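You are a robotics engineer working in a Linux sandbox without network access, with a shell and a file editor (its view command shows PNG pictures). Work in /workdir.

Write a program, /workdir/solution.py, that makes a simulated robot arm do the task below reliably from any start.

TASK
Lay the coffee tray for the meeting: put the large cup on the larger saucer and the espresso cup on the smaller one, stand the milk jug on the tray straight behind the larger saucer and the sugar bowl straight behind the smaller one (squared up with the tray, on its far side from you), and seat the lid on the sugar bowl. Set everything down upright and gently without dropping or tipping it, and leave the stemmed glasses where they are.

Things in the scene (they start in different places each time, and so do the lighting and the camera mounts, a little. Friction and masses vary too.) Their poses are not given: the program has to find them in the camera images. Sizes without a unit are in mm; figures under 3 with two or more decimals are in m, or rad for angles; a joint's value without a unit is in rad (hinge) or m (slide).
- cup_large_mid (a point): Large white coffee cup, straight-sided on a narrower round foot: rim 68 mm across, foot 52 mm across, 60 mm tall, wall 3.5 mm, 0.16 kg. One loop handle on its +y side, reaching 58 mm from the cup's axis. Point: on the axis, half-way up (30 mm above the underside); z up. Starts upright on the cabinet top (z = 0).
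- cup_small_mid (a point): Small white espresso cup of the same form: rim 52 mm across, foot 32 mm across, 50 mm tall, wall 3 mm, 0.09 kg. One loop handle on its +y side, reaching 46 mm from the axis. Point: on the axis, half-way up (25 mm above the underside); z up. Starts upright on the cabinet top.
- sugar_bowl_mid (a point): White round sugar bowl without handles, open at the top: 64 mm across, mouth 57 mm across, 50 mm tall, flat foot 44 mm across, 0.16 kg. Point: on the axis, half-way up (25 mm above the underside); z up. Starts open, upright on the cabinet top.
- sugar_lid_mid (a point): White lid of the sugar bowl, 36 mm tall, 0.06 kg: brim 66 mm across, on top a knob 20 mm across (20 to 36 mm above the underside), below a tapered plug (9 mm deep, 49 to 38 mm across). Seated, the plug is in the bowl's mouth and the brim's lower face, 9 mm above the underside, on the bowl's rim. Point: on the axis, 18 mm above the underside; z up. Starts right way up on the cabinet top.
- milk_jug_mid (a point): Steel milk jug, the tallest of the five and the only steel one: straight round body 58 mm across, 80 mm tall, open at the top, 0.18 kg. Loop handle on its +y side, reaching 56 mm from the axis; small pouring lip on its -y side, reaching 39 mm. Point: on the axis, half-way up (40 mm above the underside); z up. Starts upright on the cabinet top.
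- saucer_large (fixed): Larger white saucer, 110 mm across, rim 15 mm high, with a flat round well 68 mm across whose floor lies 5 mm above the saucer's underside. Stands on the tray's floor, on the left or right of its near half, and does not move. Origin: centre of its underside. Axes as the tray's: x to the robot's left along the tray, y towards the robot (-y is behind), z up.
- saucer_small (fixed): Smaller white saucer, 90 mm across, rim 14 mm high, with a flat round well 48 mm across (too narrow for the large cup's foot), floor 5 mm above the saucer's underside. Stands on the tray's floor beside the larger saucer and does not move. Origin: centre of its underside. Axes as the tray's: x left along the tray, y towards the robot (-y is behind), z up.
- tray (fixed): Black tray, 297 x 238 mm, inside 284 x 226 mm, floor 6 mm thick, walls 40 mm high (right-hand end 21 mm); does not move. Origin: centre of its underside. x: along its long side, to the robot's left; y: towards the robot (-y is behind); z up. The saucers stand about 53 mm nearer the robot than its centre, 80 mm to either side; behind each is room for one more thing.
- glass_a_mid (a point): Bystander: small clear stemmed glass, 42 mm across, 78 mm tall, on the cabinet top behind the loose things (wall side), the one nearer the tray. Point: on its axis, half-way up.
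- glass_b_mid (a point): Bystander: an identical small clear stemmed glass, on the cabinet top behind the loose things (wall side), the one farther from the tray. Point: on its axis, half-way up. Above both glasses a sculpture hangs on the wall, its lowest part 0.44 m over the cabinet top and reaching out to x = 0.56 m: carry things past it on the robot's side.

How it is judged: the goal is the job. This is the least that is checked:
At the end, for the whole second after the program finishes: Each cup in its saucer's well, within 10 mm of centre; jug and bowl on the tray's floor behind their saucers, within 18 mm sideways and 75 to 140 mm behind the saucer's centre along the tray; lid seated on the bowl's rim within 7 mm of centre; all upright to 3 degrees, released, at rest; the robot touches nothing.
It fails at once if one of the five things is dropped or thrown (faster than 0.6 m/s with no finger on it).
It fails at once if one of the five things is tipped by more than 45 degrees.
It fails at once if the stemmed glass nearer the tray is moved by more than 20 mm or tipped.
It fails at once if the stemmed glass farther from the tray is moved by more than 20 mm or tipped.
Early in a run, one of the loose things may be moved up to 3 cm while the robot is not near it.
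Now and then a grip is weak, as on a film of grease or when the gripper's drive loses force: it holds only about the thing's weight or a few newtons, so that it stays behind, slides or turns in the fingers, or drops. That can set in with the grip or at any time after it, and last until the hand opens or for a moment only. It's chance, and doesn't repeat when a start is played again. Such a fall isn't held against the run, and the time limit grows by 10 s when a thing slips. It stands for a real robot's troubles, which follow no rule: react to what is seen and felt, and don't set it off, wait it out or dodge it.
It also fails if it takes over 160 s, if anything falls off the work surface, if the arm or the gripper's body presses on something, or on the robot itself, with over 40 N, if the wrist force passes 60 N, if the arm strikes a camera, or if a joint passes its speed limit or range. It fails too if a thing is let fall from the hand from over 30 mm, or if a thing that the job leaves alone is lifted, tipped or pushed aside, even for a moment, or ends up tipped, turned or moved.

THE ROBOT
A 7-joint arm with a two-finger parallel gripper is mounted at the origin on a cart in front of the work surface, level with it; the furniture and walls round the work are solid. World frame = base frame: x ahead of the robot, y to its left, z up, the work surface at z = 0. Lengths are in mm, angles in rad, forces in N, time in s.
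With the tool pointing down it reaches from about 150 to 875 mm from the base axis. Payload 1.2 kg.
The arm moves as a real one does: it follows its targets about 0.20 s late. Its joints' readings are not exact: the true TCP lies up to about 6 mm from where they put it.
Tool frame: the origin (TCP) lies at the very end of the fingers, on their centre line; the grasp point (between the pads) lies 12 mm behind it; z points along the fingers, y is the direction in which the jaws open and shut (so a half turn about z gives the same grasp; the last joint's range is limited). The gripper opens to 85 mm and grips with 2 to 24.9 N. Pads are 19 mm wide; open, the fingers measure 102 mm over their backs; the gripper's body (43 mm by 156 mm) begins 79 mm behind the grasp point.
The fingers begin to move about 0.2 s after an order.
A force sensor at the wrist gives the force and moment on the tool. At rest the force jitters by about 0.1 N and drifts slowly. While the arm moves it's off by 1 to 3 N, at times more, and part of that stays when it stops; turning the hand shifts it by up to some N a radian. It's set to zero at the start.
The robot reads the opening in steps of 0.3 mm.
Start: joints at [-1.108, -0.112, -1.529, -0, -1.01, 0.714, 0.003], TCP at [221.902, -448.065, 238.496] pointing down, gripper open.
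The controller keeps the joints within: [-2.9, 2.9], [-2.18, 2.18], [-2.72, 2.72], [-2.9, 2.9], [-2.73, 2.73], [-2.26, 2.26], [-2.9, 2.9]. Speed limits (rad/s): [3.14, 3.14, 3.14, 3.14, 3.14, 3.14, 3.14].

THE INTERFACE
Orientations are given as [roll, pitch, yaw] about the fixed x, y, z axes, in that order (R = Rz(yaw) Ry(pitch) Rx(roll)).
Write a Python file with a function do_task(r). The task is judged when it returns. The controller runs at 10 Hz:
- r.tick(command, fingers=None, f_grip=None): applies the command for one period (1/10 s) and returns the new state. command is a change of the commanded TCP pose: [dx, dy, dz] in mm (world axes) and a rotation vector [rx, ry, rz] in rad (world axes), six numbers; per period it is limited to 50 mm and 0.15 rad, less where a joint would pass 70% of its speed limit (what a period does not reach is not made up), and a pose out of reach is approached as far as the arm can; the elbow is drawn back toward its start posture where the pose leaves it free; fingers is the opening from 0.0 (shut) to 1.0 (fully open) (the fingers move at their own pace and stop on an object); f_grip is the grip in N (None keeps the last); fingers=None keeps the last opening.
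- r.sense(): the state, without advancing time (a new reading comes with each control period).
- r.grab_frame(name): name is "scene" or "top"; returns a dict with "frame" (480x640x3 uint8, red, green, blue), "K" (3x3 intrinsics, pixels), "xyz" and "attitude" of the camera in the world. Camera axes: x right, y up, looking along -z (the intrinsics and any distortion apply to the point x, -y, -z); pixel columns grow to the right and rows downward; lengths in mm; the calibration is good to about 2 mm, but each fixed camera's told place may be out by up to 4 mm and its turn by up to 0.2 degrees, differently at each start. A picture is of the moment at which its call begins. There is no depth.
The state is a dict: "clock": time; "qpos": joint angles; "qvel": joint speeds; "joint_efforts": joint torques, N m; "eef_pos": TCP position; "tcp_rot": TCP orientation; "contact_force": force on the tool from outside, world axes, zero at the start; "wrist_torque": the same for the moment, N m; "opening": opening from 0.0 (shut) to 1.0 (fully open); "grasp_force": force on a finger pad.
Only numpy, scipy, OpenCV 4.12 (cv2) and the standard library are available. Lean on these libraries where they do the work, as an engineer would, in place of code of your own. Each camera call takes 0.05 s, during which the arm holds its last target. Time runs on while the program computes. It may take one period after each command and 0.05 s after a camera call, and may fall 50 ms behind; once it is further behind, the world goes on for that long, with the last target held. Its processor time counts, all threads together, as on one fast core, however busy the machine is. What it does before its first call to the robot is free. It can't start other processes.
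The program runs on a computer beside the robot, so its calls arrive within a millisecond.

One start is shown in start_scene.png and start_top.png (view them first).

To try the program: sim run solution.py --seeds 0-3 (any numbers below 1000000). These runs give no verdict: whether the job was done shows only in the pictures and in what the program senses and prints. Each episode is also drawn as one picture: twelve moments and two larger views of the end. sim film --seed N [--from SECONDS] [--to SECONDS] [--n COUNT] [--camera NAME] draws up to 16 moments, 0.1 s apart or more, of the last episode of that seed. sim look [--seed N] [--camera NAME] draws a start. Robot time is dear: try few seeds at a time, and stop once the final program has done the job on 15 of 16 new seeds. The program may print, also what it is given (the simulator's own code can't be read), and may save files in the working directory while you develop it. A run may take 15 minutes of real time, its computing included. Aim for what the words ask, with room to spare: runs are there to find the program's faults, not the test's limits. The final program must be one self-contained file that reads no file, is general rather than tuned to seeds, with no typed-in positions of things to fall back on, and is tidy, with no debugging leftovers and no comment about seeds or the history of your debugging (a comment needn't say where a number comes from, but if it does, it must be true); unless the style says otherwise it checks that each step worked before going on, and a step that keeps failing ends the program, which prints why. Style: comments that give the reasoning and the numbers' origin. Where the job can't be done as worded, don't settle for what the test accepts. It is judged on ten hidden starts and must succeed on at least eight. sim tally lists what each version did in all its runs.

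View /workdir/start_scene.png

View /workdir/start_top.png

```bash
cd /workdir; ls -la; sim --help; sim run --help; sim look --help; sim film --help; nproc; python3 -c "import numpy,scipy,cv2;print(numpy.__version__,scipy.__version__,cv2.__version__)"
```

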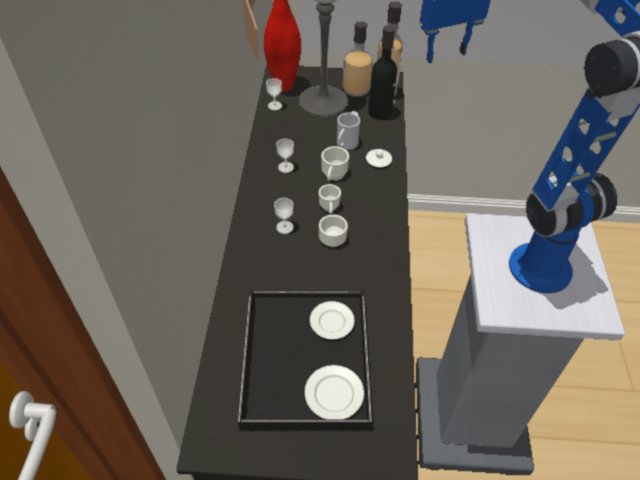

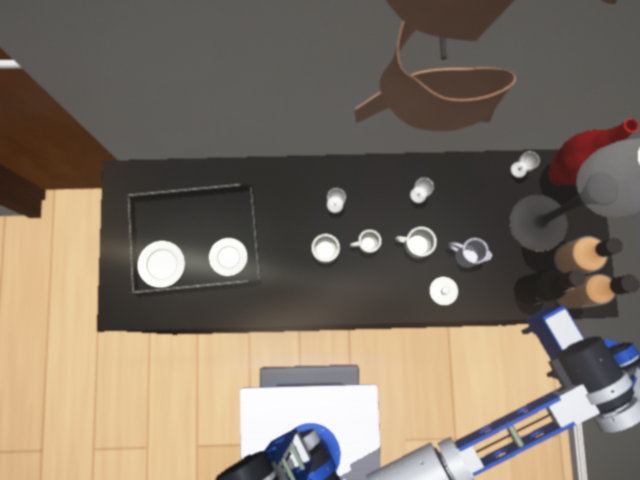

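```text
total 604
drwxr-xr-x  3 agent agent   4096 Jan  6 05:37 .
drwxr-xr-x 23 root  root    4096 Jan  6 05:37 ..
drwxr-xr-x  2 agent agent   4096 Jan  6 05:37 pics
-rw-r--r--  1 agent agent 301361 Jan  1  1970 start_scene.png
-rw-r--r--  1 agent agent 302354 Jan  1  1970 start_top.png
usage: sim [-h] {run,look,film,tally} ...

positional arguments:
  {run,look,film,tally}

options:
  -h, --help            show this help message and exit
usage: sim run [-h] [--seeds SEEDS] [--film] program

positional arguments:
  program

options:
  -h, --help     show this help message and exit
  --seeds SEEDS
  --film
usage: sim look [-h] [--seed SEED] [--camera CAMERA]

options:
  -h, --help       show this help message and exit
  --seed SEED
  --camera CAMERA
usage: sim film [-h] [--seed SEED] [--from START] [--to STOP] [--n N]
                [--camera CAMERA]

options:
  -h, --help       show this help message and exit
  --seed SEED
  --from START
  --to STOP
  --n N
  --camera CAMERA
4
2.3.5 1.16.1 4.12.0
```

```bash
cd /workdir; mkdir -p data; cat > grab.py <<'E'
import numpy as np, pickle, time, os
def do_task(r):
    s=r.sense(); print(s)
    out={'s':s}
    for n in ('scene','top'):
        out[n]=[r.grab_frame(n) for i in range(4)]
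        print({k:v for k,v in out[n][0].items() if k!='frame'})
    i=len(os.listdir('/workdir/data'))
    pickle.dump(out,open('/workdir/data/g%d.pkl'%i,'wb'))
E
sim run grab.py --seeds 0; ls data pics; sim look --seed 1; sim look --seed 2 --camera top; sim tally
```

```text
seed 0: ran (1.7 s)
  peaks (forces smoothed over 0.04 s; joint_speed as a share of its limit): {'wrist_N': 0.01, 'joint_speed': 0.0}
  printed:
    {'clock': 0.0, 'qpos': array([-1.10829492, -0.1078945 , -1.52946016,  0.00290796, -1.01583039,
            0.71162539,  0.00343285]), 'qvel': array([-9.49395236e-04, -3.86894040e-04, -3.37774833e-04, -1.35053472e-05,
           -9.90325310e-05,  1.28096052e-03,  2.42777938e-04]), 'joint_efforts': array([-5.08871439e-03, -1.27360825e+01,  1.80720549e+01, -2.93811568e-01,
            1.31246753e+00, -7.31805505e-04,  4.75074391e-03]), 'eef_pos': array([ 222.06747914, -446.15676747,  236.15138987]), 'tcp_rot': array([ 3.13874245, -0.00743796,  2.03031851]), 'contact_force': array([0., 0., 0.]), 'wrist_torque': array([-0.00400384, -0.00258983, -0.00602241]), 'grasp_force': 0.0, 'opening': 0.9987000709052234}
    {'K': array([[599.09212859,   0.        , 323.98055271],
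           [  0.        , 599.09212859, 237.06082146],
           [  0.        ,   0.        ,   1.        ]]), 'xyz': array([ 447.48738902,  843.7309984 , 1051.58153917]), 'attitude': array([0.7171024 , 0.01480444, 3.13934888])}
    {'K': array([[575.08096127,   0.        , 312.03170606],
           [  0.        , 575.08096127, 245.94160363],
           [  0.        ,   0.        ,   1.        ]]), 'xyz': array([ 273.22220216,    2.96507123, 1352.08101125]), 'attitude': array([ 0.16770058, -0.00238747, -1.56676752])}
1 run
data:
g0.pkl

pics:
picture: /workdir/pics/look_1.png
picture: /workdir/pics/look_2.png
version 1, grab.py: 1 runs, on seeds 0; peak wrist force 0 N, highest fall 0 mm, largest shift of a thing to be left alone 0 mm
The program as it stands hasn't run.
```

```bash
cd /workdir; sim run grab.py --seeds 1-11 | grep -E "seed|xyz"; cat > mont.py <<'E'
import pickle,cv2,numpy as np
ims=[];ims2=[]
for i in range(12):
    d=pickle.load(open(f'data/g{i}.pkl','rb'))
    ims.append(d['top'][0]['frame'][120:360,80:640,::-1]); ims2.append(d['scene'][0]['frame'][40:460,180:460,::-1])
cv2.imwrite('pics/m_top.png',np.vstack([np.hstack(ims[k*3:k*3+3]) for k in range(4)]))
cv2.imwrite('pics/m_scene.png',np.vstack([np.hstack(ims2[k*6:k*6+6]) for k in range(2)]))
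E
python3 mont.py; ls -l data
```

View /workdir/pics/m_top.png

View /workdir/pics/m_scene.png

```text
seed 1: ran (1.7 s)
           [  0.        ,   0.        ,   1.        ]]), 'xyz': array([ 462.79326174,  861.53164152, 1056.16610453]), 'attitude': array([ 7.06802638e-01,  2.33110572e-03, -3.09417701e+00])}
           [  0.        ,   0.        ,   1.        ]]), 'xyz': array([ 275.47198524,   -8.48049197, 1349.18524823]), 'attitude': array([ 0.14308308, -0.00525174, -1.58999933])}
seed 2: ran (1.7 s)
           [  0.        ,   0.        ,   1.        ]]), 'xyz': array([ 443.46332662,  841.81957022, 1062.15663912]), 'attitude': array([ 7.09007286e-01, -2.81642621e-03, -3.10020678e+00])}
           [  0.        ,   0.        ,   1.        ]]), 'xyz': array([ 259.99062339,  -15.04859609, 1375.81972072]), 'attitude': array([ 0.16219558,  0.00703684, -1.59958315])}
seed 3: ran (1.7 s)
           [  0.        ,   0.        ,   1.        ]]), 'xyz': array([ 452.36554037,  853.0440172 , 1066.27586275]), 'attitude': array([ 0.70883764, -0.0133246 , -3.09514252])}
           [  0.        ,   0.        ,   1.        ]]), 'xyz': array([ 275.47365321,  -15.59922658, 1371.15854329]), 'attitude': array([ 0.15020383,  0.00572148, -1.58325004])}
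seed 4: ran (1.7 s)
           [  0.        ,   0.        ,   1.        ]]), 'xyz': array([ 459.06740531,  864.4598701 , 1076.03157094]), 'attitude': array([ 0.71001423, -0.00512688, -3.09706856])}
           [  0.        ,   0.        ,   1.        ]]), 'xyz': array([ 277.25191726,   -9.98339274, 1346.65711785]), 'attitude': array([ 0.1696686 , -0.00390302, -1.60207918])}
seed 5: ran (1.7 s)
           [  0.        ,   0.        ,   1.        ]]), 'xyz': array([ 453.43574822,  870.12651568, 1053.68059281]), 'attitude': array([ 0.73009146,  0.00900667, -3.09143241])}
           [  0.        ,   0.        ,   1.        ]]), 'xyz': array([ 251.04271232,   -9.43649248, 1376.07768873]), 'attitude': array([ 1.74664007e-01, -8.11563389e-04, -1.58911410e+00])}
seed 6: ran (1.7 s)
           [  0.        ,   0.        ,   1.        ]]), 'xyz': array([ 464.74291877,  869.91931048, 1077.215045  ]), 'attitude': array([ 0.71753887,  0.01526264, -3.12453543])}
           [  0.        ,   0.        ,   1.        ]]), 'xyz': array([ 259.70714379,  -28.65939704, 1375.54519841]), 'attitude': array([ 0.15897948,  0.00217406, -1.54792156])}
seed 7: ran (1.7 s)
           [  0.        ,   0.        ,   1.        ]]), 'xyz': array([ 434.09221131,  848.74811559, 1049.79333574]), 'attitude': array([ 0.73334787,  0.00821905, -3.08701296])}
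           [  0.        ,   0.        ,   1.        ]]), 'xyz': array([ 277.29477037,    1.50212025, 1345.38859147]), 'attitude': array([ 0.14926171, -0.02506405, -1.5872944 ])}
seed 8: ran (1.7 s)
           [  0.        ,   0.        ,   1.        ]]), 'xyz': array([ 431.4648624 ,  861.99602213, 1073.07465754]), 'attitude': array([ 0.72110023, -0.00775213, -3.05145076])}
           [  0.        ,   0.        ,   1.        ]]), 'xyz': array([ 249.95857107,   -2.02895935, 1365.97064274]), 'attitude': array([ 0.17856559, -0.00946333, -1.59875896])}
seed 9: ran (1.7 s)
           [  0.        ,   0.        ,   1.        ]]), 'xyz': array([ 445.2484447 ,  874.82096759, 1053.10352423]), 'attitude': array([ 0.74687391,  0.0035147 , -3.12333493])}
           [  0.        ,   0.        ,   1.        ]]), 'xyz': array([ 247.37790314,  -15.34269786, 1372.05142612]), 'attitude': array([ 0.17771719,  0.01194921, -1.55990436])}
seed 10: ran (1.7 s)
           [  0.        ,   0.        ,   1.        ]]), 'xyz': array([ 434.349681  ,  863.07248077, 1050.99453544]), 'attitude': array([ 0.71939768, -0.01846305, -3.05419461])}
           [  0.        ,   0.        ,   1.        ]]), 'xyz': array([ 263.50288622,  -11.96675403, 1379.14294922]), 'attitude': array([ 0.16088063, -0.01105432, -1.5994435 ])}
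seed 11: ran (1.7 s)
           [  0.        ,   0.        ,   1.        ]]), 'xyz': array([ 435.15530022,  866.93392686, 1074.02457485]), 'attitude': array([ 0.70624296, -0.01575528, -3.07769316])}
           [  0.        ,   0.        ,   1.        ]]), 'xyz': array([ 253.05138434,  -10.87382062, 1346.29725535]), 'attitude': array([ 1.85347571e-01, -7.80699729e-04, -1.56131156e+00])}
total 86448
-rw-r--r-- 1 agent agent 7375799 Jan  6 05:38 g0.pkl
-rw-r--r-- 1 agent agent 7375799 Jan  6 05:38 g1.pkl
-rw-r--r-- 1 agent agent 7375799 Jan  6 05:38 g10.pkl
-rw-r--r-- 1 agent agent 7375799 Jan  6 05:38 g11.pkl
-rw-r--r-- 1 agent agent 7375799 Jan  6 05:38 g2.pkl
-rw-r--r-- 1 agent agent 7375799 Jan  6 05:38 g3.pkl
-rw-r--r-- 1 agent agent 7375799 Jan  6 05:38 g4.pkl
-rw-r--r-- 1 agent agent 7375799 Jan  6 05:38 g5.pkl
-rw-r--r-- 1 agent agent 7375799 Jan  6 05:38 g6.pkl
-rw-r--r-- 1 agent agent 7375799 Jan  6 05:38 g7.pkl
-rw-r--r-- 1 agent agent 7375799 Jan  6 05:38 g8.pkl
-rw-r--r-- 1 agent agent 7375799 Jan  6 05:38 g9.pkl
```

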